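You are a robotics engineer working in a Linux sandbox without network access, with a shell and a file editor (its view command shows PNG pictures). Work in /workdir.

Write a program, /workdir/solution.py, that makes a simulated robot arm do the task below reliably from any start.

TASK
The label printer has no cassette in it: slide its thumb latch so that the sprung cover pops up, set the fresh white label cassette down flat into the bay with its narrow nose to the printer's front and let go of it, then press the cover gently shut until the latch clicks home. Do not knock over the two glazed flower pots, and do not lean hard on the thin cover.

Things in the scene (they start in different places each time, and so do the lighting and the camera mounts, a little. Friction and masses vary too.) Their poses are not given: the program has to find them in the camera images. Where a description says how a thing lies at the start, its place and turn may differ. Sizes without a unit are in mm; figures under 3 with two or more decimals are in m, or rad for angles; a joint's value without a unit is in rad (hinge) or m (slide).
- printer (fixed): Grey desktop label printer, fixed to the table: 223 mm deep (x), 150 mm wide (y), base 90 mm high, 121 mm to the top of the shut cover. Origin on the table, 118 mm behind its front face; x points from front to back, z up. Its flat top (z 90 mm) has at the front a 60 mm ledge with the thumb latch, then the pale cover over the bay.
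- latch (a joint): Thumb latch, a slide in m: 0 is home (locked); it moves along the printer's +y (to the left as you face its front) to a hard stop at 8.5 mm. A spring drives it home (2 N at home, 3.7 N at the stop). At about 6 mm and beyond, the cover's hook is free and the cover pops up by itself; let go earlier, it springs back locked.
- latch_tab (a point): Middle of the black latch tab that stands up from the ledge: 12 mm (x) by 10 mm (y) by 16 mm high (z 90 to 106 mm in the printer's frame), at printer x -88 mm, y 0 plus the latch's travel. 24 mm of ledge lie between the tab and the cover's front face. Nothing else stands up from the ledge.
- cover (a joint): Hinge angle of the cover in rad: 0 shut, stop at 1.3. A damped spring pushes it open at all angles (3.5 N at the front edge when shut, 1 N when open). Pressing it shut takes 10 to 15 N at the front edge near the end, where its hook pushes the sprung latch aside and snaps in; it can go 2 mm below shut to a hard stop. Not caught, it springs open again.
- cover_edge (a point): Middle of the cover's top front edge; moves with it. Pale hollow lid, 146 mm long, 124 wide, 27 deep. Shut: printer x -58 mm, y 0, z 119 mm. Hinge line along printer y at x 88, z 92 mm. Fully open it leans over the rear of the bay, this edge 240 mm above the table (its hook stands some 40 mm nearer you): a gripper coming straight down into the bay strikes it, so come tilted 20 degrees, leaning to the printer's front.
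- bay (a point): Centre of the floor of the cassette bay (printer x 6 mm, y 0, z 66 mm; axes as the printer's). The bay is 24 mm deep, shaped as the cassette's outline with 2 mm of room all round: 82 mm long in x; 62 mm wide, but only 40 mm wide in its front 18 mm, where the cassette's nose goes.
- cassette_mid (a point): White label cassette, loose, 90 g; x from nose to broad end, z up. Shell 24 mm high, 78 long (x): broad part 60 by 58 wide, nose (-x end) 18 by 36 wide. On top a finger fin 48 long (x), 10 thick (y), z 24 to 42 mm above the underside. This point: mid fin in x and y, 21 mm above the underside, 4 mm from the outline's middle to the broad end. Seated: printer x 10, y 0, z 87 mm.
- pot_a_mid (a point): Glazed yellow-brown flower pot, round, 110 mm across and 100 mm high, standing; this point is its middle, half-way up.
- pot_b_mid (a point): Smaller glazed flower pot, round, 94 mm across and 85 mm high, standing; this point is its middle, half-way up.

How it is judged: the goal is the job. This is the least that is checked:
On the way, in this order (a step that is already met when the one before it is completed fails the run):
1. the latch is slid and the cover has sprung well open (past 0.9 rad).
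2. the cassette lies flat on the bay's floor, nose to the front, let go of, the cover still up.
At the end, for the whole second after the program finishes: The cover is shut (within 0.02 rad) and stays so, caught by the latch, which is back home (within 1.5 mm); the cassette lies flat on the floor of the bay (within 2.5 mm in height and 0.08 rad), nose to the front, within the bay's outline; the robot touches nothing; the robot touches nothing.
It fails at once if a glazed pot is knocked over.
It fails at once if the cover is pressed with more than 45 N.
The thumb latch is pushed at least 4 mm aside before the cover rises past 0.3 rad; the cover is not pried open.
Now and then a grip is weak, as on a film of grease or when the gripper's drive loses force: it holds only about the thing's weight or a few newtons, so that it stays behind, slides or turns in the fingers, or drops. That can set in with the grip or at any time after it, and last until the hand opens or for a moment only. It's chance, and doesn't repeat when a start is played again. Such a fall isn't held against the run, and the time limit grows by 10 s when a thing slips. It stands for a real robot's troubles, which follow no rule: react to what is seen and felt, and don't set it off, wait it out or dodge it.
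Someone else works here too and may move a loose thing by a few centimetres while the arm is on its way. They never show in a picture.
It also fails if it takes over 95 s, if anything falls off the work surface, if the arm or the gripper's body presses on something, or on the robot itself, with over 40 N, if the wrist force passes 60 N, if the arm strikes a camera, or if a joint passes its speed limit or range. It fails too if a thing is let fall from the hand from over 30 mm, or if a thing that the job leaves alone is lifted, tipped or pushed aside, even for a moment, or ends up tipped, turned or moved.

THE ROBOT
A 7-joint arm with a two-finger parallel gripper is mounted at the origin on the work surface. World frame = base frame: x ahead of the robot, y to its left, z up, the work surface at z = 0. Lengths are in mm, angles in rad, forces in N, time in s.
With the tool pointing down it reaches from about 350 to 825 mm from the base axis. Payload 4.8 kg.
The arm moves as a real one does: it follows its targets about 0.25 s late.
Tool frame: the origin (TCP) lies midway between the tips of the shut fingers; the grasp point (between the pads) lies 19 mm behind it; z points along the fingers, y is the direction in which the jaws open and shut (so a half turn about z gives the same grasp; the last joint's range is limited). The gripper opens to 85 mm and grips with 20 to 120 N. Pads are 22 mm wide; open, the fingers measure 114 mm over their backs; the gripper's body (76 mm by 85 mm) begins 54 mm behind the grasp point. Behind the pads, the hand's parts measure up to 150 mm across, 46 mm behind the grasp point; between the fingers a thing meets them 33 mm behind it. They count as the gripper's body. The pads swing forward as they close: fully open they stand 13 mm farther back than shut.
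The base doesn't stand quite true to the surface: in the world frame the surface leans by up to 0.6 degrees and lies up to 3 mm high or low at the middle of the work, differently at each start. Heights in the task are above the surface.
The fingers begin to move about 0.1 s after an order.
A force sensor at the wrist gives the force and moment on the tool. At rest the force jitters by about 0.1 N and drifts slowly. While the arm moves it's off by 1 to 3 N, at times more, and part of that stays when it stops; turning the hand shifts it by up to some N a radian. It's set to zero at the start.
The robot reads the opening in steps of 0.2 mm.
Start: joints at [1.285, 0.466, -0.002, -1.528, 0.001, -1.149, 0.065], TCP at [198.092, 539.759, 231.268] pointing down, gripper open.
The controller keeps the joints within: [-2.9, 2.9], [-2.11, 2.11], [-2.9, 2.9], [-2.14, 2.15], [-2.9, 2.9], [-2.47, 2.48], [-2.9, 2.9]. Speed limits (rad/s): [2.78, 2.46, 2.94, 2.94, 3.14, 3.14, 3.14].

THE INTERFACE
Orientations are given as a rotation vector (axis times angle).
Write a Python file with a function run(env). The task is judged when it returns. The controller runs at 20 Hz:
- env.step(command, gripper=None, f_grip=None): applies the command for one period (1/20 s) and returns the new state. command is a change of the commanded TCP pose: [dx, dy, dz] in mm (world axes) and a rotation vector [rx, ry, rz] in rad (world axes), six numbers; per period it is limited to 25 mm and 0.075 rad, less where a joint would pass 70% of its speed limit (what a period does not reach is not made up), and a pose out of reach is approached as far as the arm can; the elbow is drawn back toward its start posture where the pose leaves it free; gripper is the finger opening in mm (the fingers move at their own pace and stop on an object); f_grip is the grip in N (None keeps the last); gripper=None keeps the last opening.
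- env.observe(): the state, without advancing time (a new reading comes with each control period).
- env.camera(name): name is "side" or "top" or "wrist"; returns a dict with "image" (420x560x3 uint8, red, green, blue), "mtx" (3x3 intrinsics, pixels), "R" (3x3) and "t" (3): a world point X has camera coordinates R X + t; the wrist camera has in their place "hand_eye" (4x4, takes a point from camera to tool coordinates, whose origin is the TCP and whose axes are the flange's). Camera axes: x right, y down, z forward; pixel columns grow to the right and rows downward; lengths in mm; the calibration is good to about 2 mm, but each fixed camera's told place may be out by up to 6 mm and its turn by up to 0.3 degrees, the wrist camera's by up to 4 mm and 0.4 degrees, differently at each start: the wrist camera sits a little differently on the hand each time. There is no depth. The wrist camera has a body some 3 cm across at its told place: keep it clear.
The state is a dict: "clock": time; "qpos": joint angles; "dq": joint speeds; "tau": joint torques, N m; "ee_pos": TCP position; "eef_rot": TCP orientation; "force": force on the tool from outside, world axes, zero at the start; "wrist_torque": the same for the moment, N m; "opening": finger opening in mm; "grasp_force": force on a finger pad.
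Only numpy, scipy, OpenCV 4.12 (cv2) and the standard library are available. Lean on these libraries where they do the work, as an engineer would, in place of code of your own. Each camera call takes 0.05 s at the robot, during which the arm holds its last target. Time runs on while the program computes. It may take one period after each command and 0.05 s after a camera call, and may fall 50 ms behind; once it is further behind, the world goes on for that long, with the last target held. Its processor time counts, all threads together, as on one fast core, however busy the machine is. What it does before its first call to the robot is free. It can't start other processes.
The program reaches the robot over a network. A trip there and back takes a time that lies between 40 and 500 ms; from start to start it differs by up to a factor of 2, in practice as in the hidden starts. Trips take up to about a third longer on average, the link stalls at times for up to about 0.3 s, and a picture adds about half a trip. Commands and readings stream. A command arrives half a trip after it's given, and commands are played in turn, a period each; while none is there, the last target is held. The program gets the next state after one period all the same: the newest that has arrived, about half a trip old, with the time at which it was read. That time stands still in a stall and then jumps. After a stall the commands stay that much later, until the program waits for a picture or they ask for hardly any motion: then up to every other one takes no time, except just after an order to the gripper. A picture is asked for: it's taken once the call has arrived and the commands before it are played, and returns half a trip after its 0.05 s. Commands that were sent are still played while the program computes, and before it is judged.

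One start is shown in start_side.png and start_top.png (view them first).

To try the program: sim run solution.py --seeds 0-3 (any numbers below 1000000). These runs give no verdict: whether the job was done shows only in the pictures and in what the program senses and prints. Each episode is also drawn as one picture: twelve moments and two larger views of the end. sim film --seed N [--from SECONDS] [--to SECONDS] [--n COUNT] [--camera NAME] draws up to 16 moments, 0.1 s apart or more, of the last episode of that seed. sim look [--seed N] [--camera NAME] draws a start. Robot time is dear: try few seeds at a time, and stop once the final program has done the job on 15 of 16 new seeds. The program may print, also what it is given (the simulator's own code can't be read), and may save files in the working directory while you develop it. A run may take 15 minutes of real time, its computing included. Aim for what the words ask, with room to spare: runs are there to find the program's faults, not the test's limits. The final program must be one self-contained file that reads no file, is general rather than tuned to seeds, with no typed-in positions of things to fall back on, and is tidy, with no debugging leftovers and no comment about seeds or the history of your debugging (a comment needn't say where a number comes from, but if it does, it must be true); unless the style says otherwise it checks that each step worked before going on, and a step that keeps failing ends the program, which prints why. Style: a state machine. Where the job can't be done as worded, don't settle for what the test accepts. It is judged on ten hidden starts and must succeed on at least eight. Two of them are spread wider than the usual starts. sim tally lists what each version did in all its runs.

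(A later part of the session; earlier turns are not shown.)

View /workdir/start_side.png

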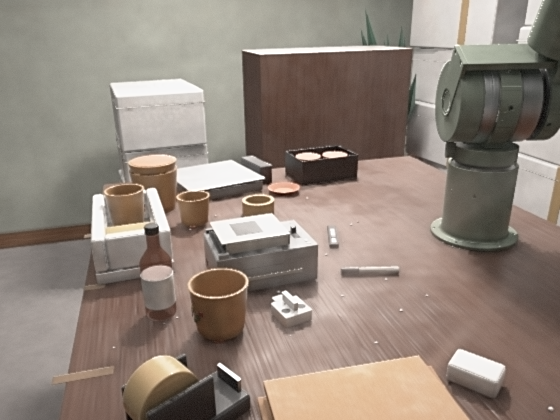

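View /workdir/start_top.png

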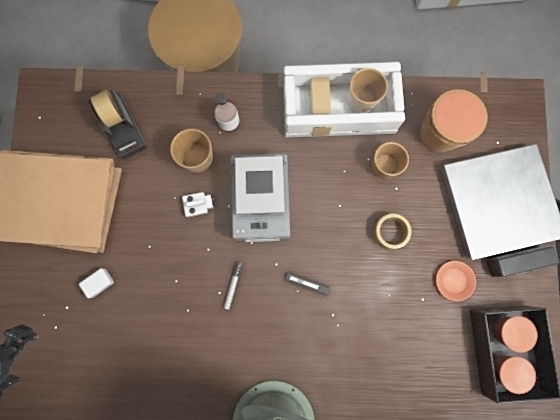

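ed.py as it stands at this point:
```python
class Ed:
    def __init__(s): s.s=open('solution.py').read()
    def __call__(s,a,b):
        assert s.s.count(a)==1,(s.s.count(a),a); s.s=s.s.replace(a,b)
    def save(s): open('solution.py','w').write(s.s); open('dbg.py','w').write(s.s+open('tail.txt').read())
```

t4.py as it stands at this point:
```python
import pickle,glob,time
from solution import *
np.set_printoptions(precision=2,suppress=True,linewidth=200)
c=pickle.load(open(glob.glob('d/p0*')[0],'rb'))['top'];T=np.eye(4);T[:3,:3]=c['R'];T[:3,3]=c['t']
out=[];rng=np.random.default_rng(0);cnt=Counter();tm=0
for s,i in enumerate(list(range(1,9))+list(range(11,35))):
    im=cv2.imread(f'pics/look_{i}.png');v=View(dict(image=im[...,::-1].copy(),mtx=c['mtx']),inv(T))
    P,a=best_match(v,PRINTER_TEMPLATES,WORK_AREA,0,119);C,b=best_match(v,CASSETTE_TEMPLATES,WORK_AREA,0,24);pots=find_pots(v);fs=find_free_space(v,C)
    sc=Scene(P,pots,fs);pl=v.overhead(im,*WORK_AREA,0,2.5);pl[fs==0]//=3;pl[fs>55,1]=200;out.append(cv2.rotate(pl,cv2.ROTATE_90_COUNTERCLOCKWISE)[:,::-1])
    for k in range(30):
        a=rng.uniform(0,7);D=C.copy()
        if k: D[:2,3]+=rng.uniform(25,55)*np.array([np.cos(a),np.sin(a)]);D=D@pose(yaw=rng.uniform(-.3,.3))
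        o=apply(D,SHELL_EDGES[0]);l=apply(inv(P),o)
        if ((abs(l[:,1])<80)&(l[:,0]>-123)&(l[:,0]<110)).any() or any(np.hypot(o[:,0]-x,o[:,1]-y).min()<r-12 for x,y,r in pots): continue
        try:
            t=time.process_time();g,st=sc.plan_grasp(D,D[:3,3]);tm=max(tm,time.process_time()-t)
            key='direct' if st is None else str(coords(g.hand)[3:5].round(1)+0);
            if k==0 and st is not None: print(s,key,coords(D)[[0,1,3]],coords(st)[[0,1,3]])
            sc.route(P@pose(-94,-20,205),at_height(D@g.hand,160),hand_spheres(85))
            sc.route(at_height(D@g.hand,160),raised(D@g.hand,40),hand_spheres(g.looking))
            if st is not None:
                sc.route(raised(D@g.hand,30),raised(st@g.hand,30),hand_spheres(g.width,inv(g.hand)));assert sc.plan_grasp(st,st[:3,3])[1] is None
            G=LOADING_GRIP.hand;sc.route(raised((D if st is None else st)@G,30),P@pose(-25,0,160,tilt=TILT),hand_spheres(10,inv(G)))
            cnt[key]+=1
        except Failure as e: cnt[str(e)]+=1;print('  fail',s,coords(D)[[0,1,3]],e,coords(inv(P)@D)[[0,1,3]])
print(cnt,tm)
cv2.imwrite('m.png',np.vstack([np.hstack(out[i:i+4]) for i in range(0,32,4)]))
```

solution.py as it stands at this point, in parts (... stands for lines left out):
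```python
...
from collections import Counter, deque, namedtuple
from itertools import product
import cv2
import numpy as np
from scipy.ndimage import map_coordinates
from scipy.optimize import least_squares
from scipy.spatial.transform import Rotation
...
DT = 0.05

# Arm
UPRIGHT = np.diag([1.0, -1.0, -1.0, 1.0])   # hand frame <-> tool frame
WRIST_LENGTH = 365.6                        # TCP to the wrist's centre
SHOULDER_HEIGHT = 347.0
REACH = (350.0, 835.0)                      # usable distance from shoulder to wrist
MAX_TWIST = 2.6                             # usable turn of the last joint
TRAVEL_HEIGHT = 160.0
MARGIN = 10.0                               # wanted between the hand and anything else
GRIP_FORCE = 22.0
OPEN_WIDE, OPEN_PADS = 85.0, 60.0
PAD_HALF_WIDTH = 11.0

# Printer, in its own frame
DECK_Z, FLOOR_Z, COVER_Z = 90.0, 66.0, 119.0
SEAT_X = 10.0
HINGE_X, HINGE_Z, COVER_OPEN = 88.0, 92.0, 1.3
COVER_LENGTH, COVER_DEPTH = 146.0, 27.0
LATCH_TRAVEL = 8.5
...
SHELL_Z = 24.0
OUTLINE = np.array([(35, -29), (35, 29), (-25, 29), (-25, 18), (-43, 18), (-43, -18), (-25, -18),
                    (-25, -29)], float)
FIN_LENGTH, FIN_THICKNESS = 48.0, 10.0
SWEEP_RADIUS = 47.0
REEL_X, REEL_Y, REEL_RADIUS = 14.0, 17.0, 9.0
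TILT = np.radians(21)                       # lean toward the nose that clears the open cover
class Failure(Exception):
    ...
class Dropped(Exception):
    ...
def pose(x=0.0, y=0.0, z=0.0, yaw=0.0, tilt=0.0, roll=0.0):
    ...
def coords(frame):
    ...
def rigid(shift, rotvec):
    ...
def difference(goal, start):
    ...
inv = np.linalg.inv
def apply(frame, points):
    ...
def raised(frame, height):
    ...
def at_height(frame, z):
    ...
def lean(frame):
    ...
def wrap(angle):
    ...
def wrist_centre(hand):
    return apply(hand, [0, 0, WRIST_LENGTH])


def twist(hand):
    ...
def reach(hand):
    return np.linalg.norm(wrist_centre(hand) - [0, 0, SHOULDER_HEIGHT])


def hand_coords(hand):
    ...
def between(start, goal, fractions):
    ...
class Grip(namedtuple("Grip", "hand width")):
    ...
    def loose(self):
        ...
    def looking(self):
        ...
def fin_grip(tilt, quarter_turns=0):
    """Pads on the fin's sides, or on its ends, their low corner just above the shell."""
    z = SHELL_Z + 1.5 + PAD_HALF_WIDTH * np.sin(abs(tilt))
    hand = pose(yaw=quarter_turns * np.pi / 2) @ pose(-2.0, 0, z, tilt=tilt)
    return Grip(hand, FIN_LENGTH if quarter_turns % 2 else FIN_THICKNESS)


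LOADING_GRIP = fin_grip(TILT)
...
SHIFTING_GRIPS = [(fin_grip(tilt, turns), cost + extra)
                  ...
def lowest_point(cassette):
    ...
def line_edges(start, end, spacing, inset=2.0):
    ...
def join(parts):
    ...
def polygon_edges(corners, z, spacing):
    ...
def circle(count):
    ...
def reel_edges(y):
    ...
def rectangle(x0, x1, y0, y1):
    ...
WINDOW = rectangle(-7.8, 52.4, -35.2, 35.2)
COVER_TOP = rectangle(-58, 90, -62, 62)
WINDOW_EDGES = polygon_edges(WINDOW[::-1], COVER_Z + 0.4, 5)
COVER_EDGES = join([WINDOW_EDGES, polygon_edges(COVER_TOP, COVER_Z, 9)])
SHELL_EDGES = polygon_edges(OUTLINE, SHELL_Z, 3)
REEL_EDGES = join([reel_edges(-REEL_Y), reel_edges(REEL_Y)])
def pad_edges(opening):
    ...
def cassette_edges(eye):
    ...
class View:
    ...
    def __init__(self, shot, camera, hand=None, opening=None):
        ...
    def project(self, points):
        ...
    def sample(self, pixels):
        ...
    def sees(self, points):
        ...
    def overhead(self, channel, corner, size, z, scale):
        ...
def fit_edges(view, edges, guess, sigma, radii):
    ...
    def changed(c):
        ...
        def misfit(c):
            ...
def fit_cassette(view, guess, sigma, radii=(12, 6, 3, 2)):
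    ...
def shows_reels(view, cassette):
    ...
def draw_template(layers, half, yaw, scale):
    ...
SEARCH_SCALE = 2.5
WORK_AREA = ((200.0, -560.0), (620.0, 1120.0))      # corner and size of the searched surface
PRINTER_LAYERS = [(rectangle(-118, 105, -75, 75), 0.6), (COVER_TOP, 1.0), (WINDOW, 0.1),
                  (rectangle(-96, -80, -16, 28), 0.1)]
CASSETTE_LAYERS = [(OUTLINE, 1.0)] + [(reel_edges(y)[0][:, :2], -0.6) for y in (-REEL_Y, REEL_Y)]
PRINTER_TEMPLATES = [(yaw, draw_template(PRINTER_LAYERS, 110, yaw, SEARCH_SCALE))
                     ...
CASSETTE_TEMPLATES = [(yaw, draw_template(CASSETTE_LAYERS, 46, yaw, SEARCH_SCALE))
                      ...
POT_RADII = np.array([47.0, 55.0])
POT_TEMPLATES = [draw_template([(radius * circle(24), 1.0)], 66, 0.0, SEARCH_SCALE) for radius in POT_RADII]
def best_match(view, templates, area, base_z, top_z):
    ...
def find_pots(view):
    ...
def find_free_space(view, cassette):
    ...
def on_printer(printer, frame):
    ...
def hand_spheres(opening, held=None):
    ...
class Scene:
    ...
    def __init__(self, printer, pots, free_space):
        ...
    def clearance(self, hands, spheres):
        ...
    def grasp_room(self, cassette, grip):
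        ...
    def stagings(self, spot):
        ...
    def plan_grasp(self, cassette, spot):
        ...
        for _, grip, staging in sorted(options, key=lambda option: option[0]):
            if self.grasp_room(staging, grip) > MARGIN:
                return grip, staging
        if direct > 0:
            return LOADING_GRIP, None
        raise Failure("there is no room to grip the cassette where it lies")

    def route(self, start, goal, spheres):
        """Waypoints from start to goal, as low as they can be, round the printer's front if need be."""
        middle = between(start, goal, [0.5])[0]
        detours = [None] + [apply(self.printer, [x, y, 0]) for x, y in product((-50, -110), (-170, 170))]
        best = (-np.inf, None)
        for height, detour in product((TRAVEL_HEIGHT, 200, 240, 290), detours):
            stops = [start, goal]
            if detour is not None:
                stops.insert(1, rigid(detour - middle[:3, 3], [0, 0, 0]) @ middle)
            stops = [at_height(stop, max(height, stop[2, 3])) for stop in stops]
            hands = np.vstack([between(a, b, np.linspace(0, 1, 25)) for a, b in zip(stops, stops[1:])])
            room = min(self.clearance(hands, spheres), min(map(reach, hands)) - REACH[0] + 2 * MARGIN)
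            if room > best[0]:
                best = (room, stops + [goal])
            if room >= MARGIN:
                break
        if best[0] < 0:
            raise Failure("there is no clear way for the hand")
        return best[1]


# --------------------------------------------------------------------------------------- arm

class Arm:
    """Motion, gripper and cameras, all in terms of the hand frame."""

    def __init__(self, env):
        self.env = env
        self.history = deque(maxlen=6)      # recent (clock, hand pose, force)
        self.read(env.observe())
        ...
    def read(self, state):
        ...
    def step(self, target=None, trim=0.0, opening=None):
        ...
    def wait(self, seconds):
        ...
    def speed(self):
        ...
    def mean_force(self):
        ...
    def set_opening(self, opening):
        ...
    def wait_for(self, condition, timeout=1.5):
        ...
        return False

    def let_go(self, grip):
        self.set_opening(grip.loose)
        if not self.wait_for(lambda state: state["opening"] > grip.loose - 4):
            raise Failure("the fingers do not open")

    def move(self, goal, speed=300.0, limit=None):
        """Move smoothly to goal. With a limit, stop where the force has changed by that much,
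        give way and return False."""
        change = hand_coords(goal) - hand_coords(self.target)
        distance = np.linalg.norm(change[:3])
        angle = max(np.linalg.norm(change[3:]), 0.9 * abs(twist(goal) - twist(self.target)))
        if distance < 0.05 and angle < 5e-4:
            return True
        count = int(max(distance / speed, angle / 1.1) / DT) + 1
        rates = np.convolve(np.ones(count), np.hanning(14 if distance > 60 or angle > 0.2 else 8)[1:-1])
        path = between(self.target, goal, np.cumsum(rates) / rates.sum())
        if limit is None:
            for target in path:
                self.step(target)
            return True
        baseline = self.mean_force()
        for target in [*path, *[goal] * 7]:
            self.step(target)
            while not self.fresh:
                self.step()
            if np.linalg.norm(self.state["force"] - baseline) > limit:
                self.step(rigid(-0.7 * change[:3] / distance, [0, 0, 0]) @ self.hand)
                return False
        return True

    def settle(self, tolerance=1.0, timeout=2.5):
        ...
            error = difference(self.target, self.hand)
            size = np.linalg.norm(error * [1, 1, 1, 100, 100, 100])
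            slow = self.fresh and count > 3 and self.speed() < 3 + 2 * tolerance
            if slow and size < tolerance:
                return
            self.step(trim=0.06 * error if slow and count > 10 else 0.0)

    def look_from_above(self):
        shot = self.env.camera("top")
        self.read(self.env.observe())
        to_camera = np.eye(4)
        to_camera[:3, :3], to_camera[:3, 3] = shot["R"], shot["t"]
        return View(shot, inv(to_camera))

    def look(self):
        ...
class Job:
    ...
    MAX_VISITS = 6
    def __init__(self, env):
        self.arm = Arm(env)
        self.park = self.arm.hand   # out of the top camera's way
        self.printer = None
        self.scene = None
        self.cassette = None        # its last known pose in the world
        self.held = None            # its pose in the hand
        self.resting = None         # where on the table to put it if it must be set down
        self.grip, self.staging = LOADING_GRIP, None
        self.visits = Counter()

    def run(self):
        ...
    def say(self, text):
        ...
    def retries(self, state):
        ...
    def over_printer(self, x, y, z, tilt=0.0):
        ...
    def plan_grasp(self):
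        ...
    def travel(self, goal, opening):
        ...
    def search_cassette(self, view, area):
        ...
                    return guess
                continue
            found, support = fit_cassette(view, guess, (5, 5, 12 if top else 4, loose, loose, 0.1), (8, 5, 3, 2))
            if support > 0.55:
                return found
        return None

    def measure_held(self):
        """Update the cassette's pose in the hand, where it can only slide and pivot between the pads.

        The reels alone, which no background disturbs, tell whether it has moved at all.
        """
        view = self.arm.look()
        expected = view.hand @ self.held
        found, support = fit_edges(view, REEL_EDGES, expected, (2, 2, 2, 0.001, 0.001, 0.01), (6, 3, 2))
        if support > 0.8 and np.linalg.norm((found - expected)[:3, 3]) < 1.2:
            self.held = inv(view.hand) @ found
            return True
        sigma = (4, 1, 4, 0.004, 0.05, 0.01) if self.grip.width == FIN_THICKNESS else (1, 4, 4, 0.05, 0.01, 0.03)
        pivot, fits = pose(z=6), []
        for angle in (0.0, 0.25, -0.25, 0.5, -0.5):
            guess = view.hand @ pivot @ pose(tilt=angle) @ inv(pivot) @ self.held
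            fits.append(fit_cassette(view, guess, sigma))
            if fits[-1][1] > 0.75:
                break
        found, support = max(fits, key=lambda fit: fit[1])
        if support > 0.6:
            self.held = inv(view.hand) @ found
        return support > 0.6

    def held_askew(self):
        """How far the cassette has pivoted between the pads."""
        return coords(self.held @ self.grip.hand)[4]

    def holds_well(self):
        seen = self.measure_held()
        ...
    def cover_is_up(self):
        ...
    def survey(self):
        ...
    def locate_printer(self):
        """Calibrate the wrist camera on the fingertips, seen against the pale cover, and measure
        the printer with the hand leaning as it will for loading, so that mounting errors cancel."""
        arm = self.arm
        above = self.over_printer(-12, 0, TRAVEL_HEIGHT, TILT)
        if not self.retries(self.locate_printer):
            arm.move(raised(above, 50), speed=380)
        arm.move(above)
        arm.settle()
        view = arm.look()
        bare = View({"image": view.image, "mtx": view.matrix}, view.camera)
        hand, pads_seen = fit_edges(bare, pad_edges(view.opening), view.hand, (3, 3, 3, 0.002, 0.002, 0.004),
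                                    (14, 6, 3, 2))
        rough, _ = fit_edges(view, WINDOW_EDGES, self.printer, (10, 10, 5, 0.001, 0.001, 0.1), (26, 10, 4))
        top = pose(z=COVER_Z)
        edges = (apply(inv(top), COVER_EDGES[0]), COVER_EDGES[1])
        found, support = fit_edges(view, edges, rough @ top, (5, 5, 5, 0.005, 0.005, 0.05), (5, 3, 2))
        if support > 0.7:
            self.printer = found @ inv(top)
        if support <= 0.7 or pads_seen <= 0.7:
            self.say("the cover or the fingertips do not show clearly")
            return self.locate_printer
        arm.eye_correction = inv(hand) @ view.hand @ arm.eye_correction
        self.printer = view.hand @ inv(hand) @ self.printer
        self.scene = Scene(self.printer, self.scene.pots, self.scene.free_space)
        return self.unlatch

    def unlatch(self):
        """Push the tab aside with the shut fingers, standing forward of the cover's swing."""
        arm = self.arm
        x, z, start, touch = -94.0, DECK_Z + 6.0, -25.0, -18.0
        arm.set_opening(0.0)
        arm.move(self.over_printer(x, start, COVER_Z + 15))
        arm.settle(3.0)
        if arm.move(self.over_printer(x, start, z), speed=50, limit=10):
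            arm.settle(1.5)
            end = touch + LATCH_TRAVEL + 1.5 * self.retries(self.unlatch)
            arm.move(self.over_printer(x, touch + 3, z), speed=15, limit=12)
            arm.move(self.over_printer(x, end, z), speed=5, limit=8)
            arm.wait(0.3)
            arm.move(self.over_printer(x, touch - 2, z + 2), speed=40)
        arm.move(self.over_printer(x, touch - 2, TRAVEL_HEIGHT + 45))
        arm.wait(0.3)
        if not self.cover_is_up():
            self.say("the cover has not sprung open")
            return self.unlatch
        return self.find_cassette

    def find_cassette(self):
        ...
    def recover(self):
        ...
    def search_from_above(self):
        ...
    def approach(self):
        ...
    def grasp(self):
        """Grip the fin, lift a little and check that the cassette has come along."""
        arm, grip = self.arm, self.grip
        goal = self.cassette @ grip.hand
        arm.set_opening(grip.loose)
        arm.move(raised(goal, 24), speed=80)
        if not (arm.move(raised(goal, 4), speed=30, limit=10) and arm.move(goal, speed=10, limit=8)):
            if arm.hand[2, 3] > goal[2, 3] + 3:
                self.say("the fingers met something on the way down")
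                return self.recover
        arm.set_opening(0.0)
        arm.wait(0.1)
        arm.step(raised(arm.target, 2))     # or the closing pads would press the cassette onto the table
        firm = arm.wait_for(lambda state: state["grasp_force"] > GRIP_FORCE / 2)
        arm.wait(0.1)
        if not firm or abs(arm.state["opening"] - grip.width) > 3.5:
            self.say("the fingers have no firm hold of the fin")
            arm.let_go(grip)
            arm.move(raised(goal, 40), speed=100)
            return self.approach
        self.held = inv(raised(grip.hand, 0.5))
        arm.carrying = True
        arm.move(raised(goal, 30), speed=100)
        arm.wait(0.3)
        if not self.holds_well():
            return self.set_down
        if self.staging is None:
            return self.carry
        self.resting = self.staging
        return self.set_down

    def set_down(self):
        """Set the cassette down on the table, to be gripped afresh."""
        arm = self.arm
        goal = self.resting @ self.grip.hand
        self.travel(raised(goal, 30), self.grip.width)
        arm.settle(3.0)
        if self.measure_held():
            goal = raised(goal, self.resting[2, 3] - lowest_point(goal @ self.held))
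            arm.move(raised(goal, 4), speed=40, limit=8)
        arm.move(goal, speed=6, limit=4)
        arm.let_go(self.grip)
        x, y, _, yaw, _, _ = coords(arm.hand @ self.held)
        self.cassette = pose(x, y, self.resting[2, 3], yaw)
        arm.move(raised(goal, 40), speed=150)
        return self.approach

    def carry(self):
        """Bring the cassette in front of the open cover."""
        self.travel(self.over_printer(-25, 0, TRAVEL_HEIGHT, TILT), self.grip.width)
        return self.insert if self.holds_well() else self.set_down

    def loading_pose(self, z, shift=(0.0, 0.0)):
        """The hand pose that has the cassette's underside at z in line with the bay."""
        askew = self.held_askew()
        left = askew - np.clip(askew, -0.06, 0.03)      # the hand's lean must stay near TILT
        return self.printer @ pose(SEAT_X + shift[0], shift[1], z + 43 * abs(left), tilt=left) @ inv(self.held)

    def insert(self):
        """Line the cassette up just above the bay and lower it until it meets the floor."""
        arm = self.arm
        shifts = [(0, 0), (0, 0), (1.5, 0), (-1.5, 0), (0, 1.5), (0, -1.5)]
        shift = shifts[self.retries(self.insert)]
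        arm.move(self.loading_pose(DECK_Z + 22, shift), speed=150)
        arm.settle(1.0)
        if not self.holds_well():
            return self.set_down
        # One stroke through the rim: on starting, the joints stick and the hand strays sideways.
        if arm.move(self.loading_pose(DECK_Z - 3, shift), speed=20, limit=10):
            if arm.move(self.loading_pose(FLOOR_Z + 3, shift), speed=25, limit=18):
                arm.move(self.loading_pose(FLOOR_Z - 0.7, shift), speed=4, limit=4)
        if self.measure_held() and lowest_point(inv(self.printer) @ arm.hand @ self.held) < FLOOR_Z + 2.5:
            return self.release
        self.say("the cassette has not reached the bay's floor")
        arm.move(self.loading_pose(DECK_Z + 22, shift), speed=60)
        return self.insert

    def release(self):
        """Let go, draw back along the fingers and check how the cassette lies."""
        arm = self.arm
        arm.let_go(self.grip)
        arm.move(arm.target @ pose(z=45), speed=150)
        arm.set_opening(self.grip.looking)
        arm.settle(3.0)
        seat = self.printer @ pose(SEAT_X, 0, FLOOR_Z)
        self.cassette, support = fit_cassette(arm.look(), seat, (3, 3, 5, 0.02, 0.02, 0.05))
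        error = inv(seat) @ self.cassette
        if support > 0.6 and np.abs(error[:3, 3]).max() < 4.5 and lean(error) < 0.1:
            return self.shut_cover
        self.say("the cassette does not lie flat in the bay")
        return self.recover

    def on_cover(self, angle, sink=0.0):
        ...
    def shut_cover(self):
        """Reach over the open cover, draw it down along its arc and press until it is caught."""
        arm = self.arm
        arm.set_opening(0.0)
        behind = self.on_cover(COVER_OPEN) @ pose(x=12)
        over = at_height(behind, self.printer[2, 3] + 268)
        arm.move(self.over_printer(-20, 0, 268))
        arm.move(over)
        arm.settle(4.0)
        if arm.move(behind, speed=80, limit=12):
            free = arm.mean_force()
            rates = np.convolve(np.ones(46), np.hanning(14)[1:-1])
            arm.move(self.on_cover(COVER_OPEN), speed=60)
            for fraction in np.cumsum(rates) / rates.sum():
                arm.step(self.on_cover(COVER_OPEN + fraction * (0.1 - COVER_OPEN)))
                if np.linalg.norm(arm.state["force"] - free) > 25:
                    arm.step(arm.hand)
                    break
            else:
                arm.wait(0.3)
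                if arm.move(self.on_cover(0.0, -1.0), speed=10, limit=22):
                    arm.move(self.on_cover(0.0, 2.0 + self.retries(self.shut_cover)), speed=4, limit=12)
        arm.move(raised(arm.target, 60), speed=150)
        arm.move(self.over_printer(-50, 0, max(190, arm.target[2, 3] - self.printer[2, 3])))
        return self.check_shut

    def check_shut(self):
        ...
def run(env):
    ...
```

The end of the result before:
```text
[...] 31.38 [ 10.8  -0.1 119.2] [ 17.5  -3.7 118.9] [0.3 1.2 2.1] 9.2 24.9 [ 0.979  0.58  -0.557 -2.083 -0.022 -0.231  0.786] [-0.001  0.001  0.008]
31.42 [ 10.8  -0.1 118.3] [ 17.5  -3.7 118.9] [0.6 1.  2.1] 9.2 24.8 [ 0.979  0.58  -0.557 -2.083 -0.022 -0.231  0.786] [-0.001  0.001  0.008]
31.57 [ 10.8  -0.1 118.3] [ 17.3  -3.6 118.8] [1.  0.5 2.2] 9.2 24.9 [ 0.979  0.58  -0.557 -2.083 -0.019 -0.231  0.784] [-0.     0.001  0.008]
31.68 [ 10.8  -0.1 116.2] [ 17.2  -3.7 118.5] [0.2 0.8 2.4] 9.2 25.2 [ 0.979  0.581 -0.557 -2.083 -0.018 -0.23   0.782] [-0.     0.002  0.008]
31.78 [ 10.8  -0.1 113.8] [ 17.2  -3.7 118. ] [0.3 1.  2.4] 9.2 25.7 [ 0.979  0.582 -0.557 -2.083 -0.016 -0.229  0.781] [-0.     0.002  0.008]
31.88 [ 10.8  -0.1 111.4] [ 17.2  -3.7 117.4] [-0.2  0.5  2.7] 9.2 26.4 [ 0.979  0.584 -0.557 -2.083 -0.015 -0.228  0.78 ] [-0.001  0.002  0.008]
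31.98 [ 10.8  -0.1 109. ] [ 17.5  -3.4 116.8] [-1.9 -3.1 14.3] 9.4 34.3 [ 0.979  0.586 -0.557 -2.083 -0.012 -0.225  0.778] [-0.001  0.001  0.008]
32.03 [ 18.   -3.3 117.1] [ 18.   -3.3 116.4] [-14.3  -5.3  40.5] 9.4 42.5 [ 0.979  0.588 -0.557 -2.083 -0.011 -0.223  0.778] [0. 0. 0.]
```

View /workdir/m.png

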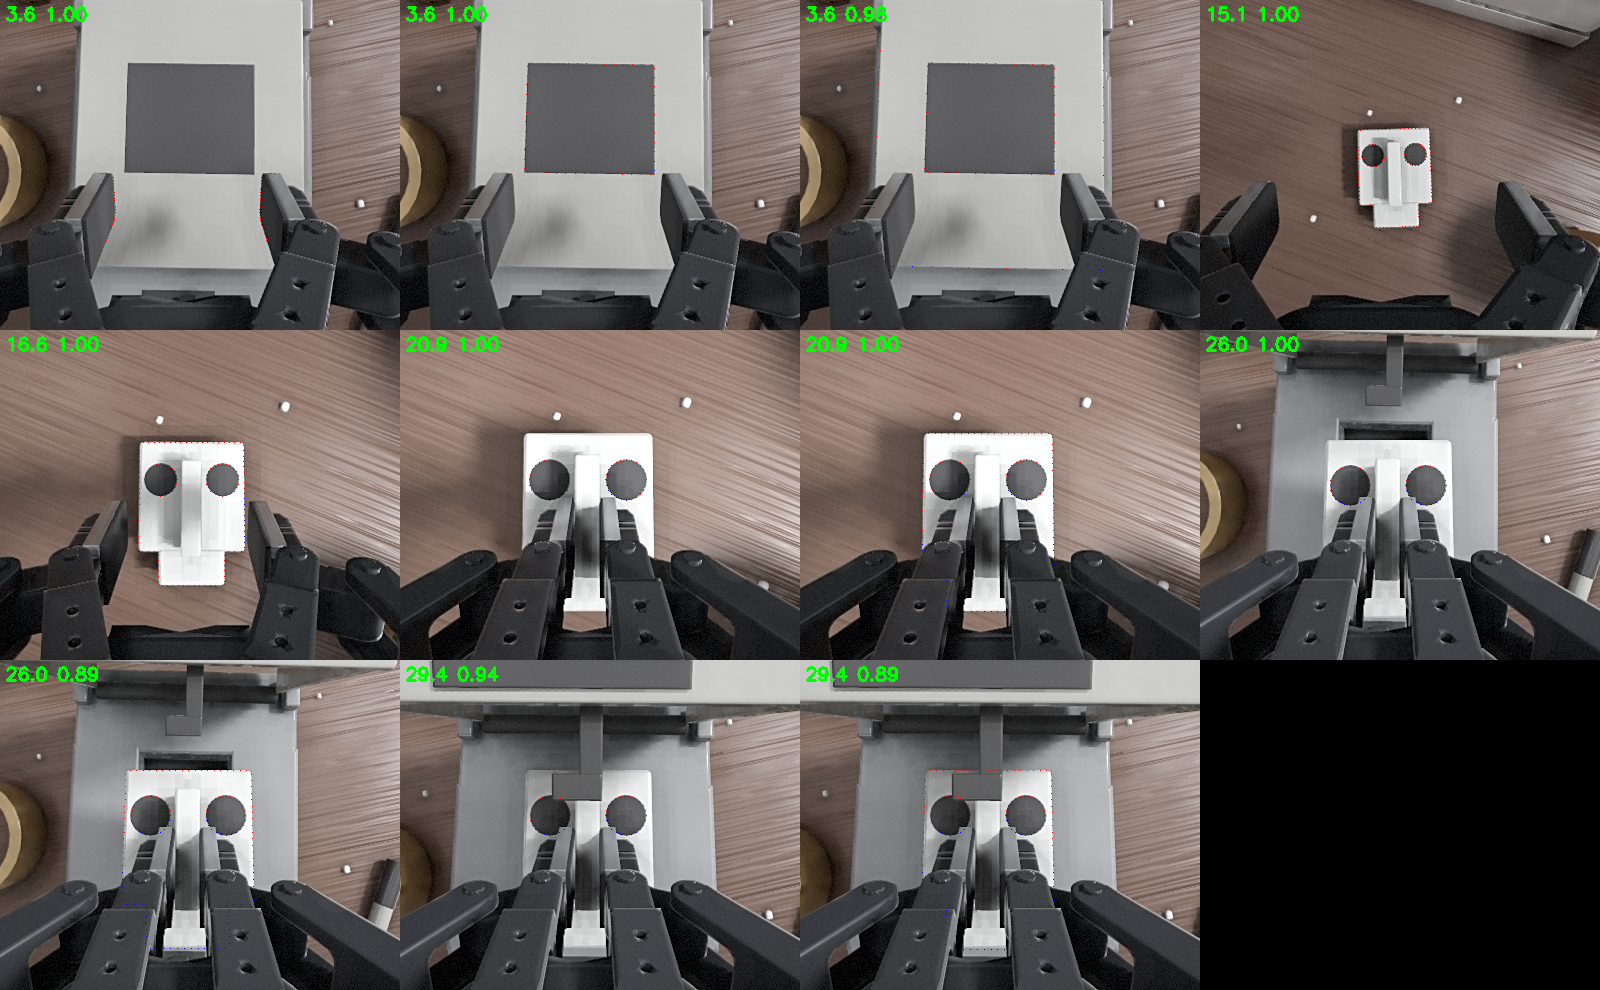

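```bash
cd /workdir; python3 - <<'E'
from ed import Ed
R=Ed()
def between(a,b,new):
    i=R.s.index(a);j=R.s.index(b,i);R.s=R.s[:i]+new+R.s[j:]
R("MAX_TWIST = 2.6 ","JOINT_SPEEDS = np.array([2.78, 2.46, 2.94, 2.94, 3.14, 3.14, 3.14])\nMAX_TWIST = 2.6 ")
R("z = SHELL_Z + 1.5 +","z = SHELL_Z + 2.0 +")
R('''    return np.linalg.norm(wrist_centre(hand) - [0, 0, SHOULDER_HEIGHT])''','''    """Distance from the shoulder to the wrist, for one hand pose or a stack of them."""
    return np.linalg.norm(wrist_centre(hand) - [0, 0, SHOULDER_HEIGHT], axis=-1)''')
R("    return apply(hand, [0, 0, WRIST_LENGTH])","    return hand[..., :3, 3] + WRIST_LENGTH * hand[..., :3, 2]")
between("    def route","\n\n# --------------------------------------------------------------------------------------- arm",'''    def route(self, start, goal, spheres):
        """Waypoints from start to goal, as low as they can be, round the printer's front if need be."""
        middle = between(start, goal, [0.5])[0]
        side = np.sign(apply(inv(self.printer), middle[:3, 3])[1])
        detours = [None] + [apply(self.printer, [x, side * y, 0]) for x, y in product((-10, -50, -110), (140, 200))]
        least_reach = min(reach(start), reach(goal), REACH[0] + 35) - 12
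        best = (-np.inf, None)
        for height, detour in product((TRAVEL_HEIGHT, 185, 240, 290), detours):
            stops = [start, goal]
            if detour is not None:
                stops.insert(1, rigid(detour - middle[:3, 3], [0, 0, 0]) @ middle)
            stops = [at_height(stop, max(height, stop[2, 3])) for stop in stops] + [goal]
            hands = np.vstack([between(a, b, np.linspace(0, 1, 25)) for a, b in zip(stops, stops[1:])])
            aloft = hands[hands[:, 2, 3] > TRAVEL_HEIGHT - 1]
            room = min(self.clearance(aloft, spheres), reach(aloft).min() - least_reach + 1.5 * MARGIN)
            if room > best[0]:
                best = (room, stops)
            if room >= 1.5 * MARGIN:
                break
        if best[0] < 0:
            raise Failure("there is no clear way for the hand")
        return best[1]
''')
between("    def move(self","    def look_from_above",'''    def path_to(self, goal, speed):
        """One target per period, starting and ending smoothly, and slower where the elbow nears
        its limit, for there the joints must race to keep up."""
        change = hand_coords(goal) - hand_coords(self.target)
        distance = np.linalg.norm(change[:3])
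        angle = max(np.linalg.norm(change[3:]), 0.9 * abs(twist(goal) - twist(self.target)))
        fractions = np.linspace(0, 1, 21)
        cramped = np.interp(reach(between(self.target, goal, fractions[1:])), (370, 430), (0.4, 1.0))
        pace = np.maximum(distance / np.minimum(speed, 380 * cramped), angle / (1.1 * cramped))
        times = np.r_[0, np.cumsum(pace + 1e-6)] / len(pace)
        progress = smooth_progress(int(times[-1] / DT) + 1, 12 if distance > 60 or angle > 0.2 else 6)
        return between(self.target, goal, np.interp(progress * times[-1], times, fractions))

    def move(self, goal, speed=300.0):
        """Move through free space."""
        if np.linalg.norm(difference(goal, self.target)) < 1e-3:
            return
        strained = False
        for target in self.path_to(goal, speed):
            self.step(target)
            strained |= np.max(np.abs(self.state["dq"]) / JOINT_SPEEDS) > 0.6
        if strained:        # the controller may have dropped part of the commands
            self.settle(3.0)

    def probe(self, goal, speed, limit):
        """Move toward goal, but give way and return False if resisted with more than limit."""
        direction = difference(goal, self.target)[:3]
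        direction /= np.linalg.norm(direction) + 1e-9
        baseline = self.mean_force()
        for target in [*self.path_to(goal, speed), *[goal] * 8]:
            self.step(target)
            while not self.fresh:
                self.step()
            force = self.state["force"] - baseline
            if -force @ direction > limit or np.linalg.norm(force) > limit + 10:
                self.step(rigid(-direction, [0, 0, 0]) @ self.hand)
                return False
        return True

    def settle(self, tolerance=1.0, timeout=4.0):
        """Wait in free space until the hand rests on its target, making up any lasting offset."""
        resting = 0
        for count in range(round(timeout / DT)):
            error = difference(self.target, self.hand)
            size = np.linalg.norm(error * [1, 1, 1, 100, 100, 100])
            slow = count > 3 and self.speed() < 2 + 2 * tolerance
            if slow and self.fresh and size < tolerance:
                return True
            resting = resting + self.fresh if slow else 0
            if resting > 10 and size > 2:
                goal, self.target, resting = self.target, self.hand, -8
                for target in self.path_to(goal, 80):
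                    self.step(target)
            else:
                self.step(trim=0.08 * error if resting > 6 and size <= 2 else 0.0)
        return False

''')
R('''class Arm:''','''def smooth_progress(steps, ramp):
    """Fractions from 0 to 1: steps at full speed, eased in and out over ramp further steps."""
    rates = np.convolve(np.ones(steps), np.hanning(ramp + 2)[1:-1])
    return np.cumsum(rates) / rates.sum()


class Arm:''')
R('''            rates = np.convolve(np.ones(46), np.hanning(14)[1:-1])
''','')
R("for fraction in np.cumsum(rates) / rates.sum():","for fraction in smooth_progress(46, 12):")
import re
R.s=re.sub(r'arm\.move\((.*?), speed=(\d+), limit=(\d+)\)',r'arm.probe(\1, speed=\2, limit=\3)',R.s)
between("    def measure_held","    def held_askew",'''    def reels_in_hand(self, view):
        """Where the reels alone put the cassette in the hand: biased, but by no background."""
        found, support = fit_edges(view, REEL_EDGES, view.hand @ self.held, (3, 3, 3, 0.001, 0.001, 0.01), (6, 3, 2))
        return apply(inv(view.hand) @ found, [REEL_X, 0, SHELL_Z]) if support > 0.6 else None

    def measure_held(self):
        """Update the cassette's pose in the hand, where it can only slide and pivot between the pads."""
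        view = self.arm.look()
        if self.reels is not None:
            reels = self.reels_in_hand(view)
            if reels is not None and np.linalg.norm((reels - self.reels) / (0.8, 0.8, 1.3)) < 1:
                return True

        def fit(angle, freedom):
            pivot = pose(z=6)
            guess = view.hand @ pivot @ pose(tilt=angle) @ inv(pivot) @ self.held
            lengthwise = self.grip.width == FIN_THICKNESS
            sigma = (4, 1, 4, 0.004, freedom, 0.01) if lengthwise else (1, 4, 4, freedom, 0.01, 0.03)
            return fit_cassette(view, guess, sigma)

        found, support = fit(0.0, 0.05)
        if support < 0.8:
            found, support = max([(found, support)] + [fit(angle, 0.05) for angle in (0.25, -0.25, 0.5, -0.5)],
                                 key=lambda result: result[1])
        if lean(inv(view.hand @ self.held) @ found) < 0.05:     # too little to tell from the edges' bias
            found, support = fit(0.0, 0.001)
        if support < 0.6:
            return False
        self.held = inv(view.hand) @ found
        self.reels = self.reels_in_hand(view)
        return True

''')
R("        self.resting = None ","        self.reels = None           # where its reels were last seen in the hand\n        self.resting = None ")
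R('''        arm.set_opening(0.0)
        arm.wait(0.1)
        arm.step(raised(arm.target, 2))     # or the closing pads would press the cassette onto the table
''','''        arm.step(raised(arm.target, 3))     # or the closing pads would press the cassette onto the table
        arm.set_opening(0.0)
''')
R("self.held = inv(raised(grip.hand, 0.5))","self.held, self.reels = inv(raised(grip.hand, 0.5)), None")
R("        self.resting = self.staging\n","        self.resting = at_height(self.staging, self.resting[2, 3])\n")
R('''            goal = raised(goal, self.resting[2, 3] - lowest_point(goal @ self.held))
            arm.probe(raised(goal, 4), speed=40, limit=8)
        arm.probe(goal, speed=6, limit=4)
''','''            goal = raised(goal, self.resting[2, 3] - lowest_point(goal @ self.held))
            arm.probe(raised(goal, 5), speed=40, limit=6)
        arm.probe(raised(goal, RELEASE_GAP), speed=7, limit=3)
''')
R("GRIP_FORCE = 22.0\n","GRIP_FORCE = 22.0\nRELEASE_GAP = 1.0                           # left under the cassette: the arm is too stiff to lean on it\n")
between("        arm.move(self.loading_pose(DECK_Z + 22, shift), speed=150)","    def release",'''        arm.move(self.loading_pose(DECK_Z + 22, shift), speed=100)
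        if not self.holds_well():
            return self.set_down
        arm.move(self.loading_pose(DECK_Z + 16, shift), speed=100)
        if not arm.settle(0.6):
            self.say("the hand does not come to rest over the bay")
            return self.insert
        # One stroke through the rim, because the hand strays sideways as its joints start up.
        if arm.probe(self.loading_pose(DECK_Z - 3, shift), speed=13, limit=2.5):
            if self.holds_well() and self.depth_in_bay() > 1:
                arm.probe(self.loading_pose(FLOOR_Z + RELEASE_GAP, shift), speed=9, limit=6)
                self.measure_held()
        if self.depth_in_bay() > DECK_Z - FLOOR_Z - 5:
            return self.release
        self.say("the cassette has not gone into the bay")
        arm.move(raised(arm.target, self.depth_in_bay() + 15), speed=60)
        return self.insert

''')
R('''    def insert(self):
        """Line the cassette up just above the bay and lower it until it meets the floor."""''','''    def depth_in_bay(self):
        return DECK_Z - lowest_point(inv(self.printer) @ self.arm.hand @ self.held)

    def insert(self):
        """Line the cassette up above the bay and lower it to the floor."""''')
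R("        arm.move(above)\n        arm.settle()","        arm.move(above)\n        arm.settle(0.6)")
R('''        self.travel(self.over_printer(-25, 0, TRAVEL_HEIGHT, TILT), self.grip.width)
''','''        self.travel(self.over_printer(-20, 0, TRAVEL_HEIGHT, TILT), self.grip.width)
        if not self.arm.settle(4.0):
            return self.carry
''')
R.save()
t=open('tail.txt').read()
t=t.replace("_mv=Arm.move\ndef move(self,goal,speed=300.,limit=None)","_mv=Arm.probe\ndef probe(self,goal,speed,limit)").replace("Arm.move=move","Arm.probe=probe\n_se=Arm.settle\ndef settle(self,*a):\n    t=self.state['clock'];r=_se(self,*a);d=self.state['clock']-t\n    if d>1.5 or not r: print('        settle',a,r,round(t,1),round(d,1))\n    return r\nArm.settle=settle")
open('tail.txt','w').write(t);R.save()
E
grep -n "limit=" solution.py; sed -i 's/pose(-25,0,160,tilt=TILT),hand_spheres(10,inv(G)))/pose(-20,0,160,tilt=TILT),hand_spheres(10,inv(G)));cnt[(len(rr),rr[1][2,3].round())]+=1/; s/G=LOADING_GRIP.hand;sc.route/G=LOADING_GRIP.hand;rr=sc.route/' t4.py;  OMP_NUM_THREADS=1 python3 t4.py | tail -8
```

```text
828:        if arm.probe(self.over_printer(x, start, z), speed=50, limit=10):
831:            arm.probe(self.over_printer(x, touch + 3, z), speed=15, limit=12)
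832:            arm.probe(self.over_printer(x, end, z), speed=5, limit=8)
906:        if not (arm.probe(raised(goal, 4), speed=30, limit=10) and arm.probe(goal, speed=10, limit=8)):
938:            arm.probe(raised(goal, 5), speed=40, limit=6)
939:        arm.probe(raised(goal, RELEASE_GAP), speed=7, limit=3)
975:        if arm.probe(self.loading_pose(DECK_Z - 3, shift), speed=13, limit=2.5):
977:                arm.probe(self.loading_pose(FLOOR_Z + RELEASE_GAP, shift), speed=9, limit=6)
1015:        if arm.probe(behind, speed=80, limit=12):
1025:                if arm.probe(self.on_cover(0.0, -1.0), speed=10, limit=22):
1026:                    arm.probe(self.on_cover(0.0, 2.0 + self.retries(self.shut_cover)), speed=4, limit=12)
14 [0. 0.] [512.5  395.     1.75] [512.5  395.     0.66]
15 [0. 0.] [505.  140.    1.4] [483.79 161.21   1.37]
16 [0. 0.] [ 455.   -402.5    -2.97] [ 455.   -402.5    -1.42]
  fail 16 [ 501.02 -424.2    -2.7 ] there is no room to grip the cassette where it lies [  14.23 -316.95   -2.59]
18 [0. 0.] [627.5  202.5   -1.75] [627.5  202.5   -0.04]
24 [3.1 0. ] [ 522.5  -375.      2.09] [ 522.5  -375.      0.77]
28 [0. 0.] [ 500.   -317.5     1.92] [ 500.   -317.5     1.53]
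Counter({(3, np.float64(160.0)): 851, 'direct': 676, '[0. 0.]': 119, '[3.1 0. ]': 57, (4, np.float64(160.0)): 45, '[3.1 0.4]': 32, (4, np.float64(185.0)): 29, '[-1.6  0.4]': 15, '[0.  0.6]': 10, '[0.  0.4]': 4, '[-1.6  0.6]': 4, '[1.6 0.4]': 3, '[-1.6  0. ]': 2, '[1.6 0. ]': 1, 'there is no room to grip the cassette where it lies': 1, '[3.1 0.6]': 1, '[1.6 0.6]': 1}) 0.03601197599999928
```

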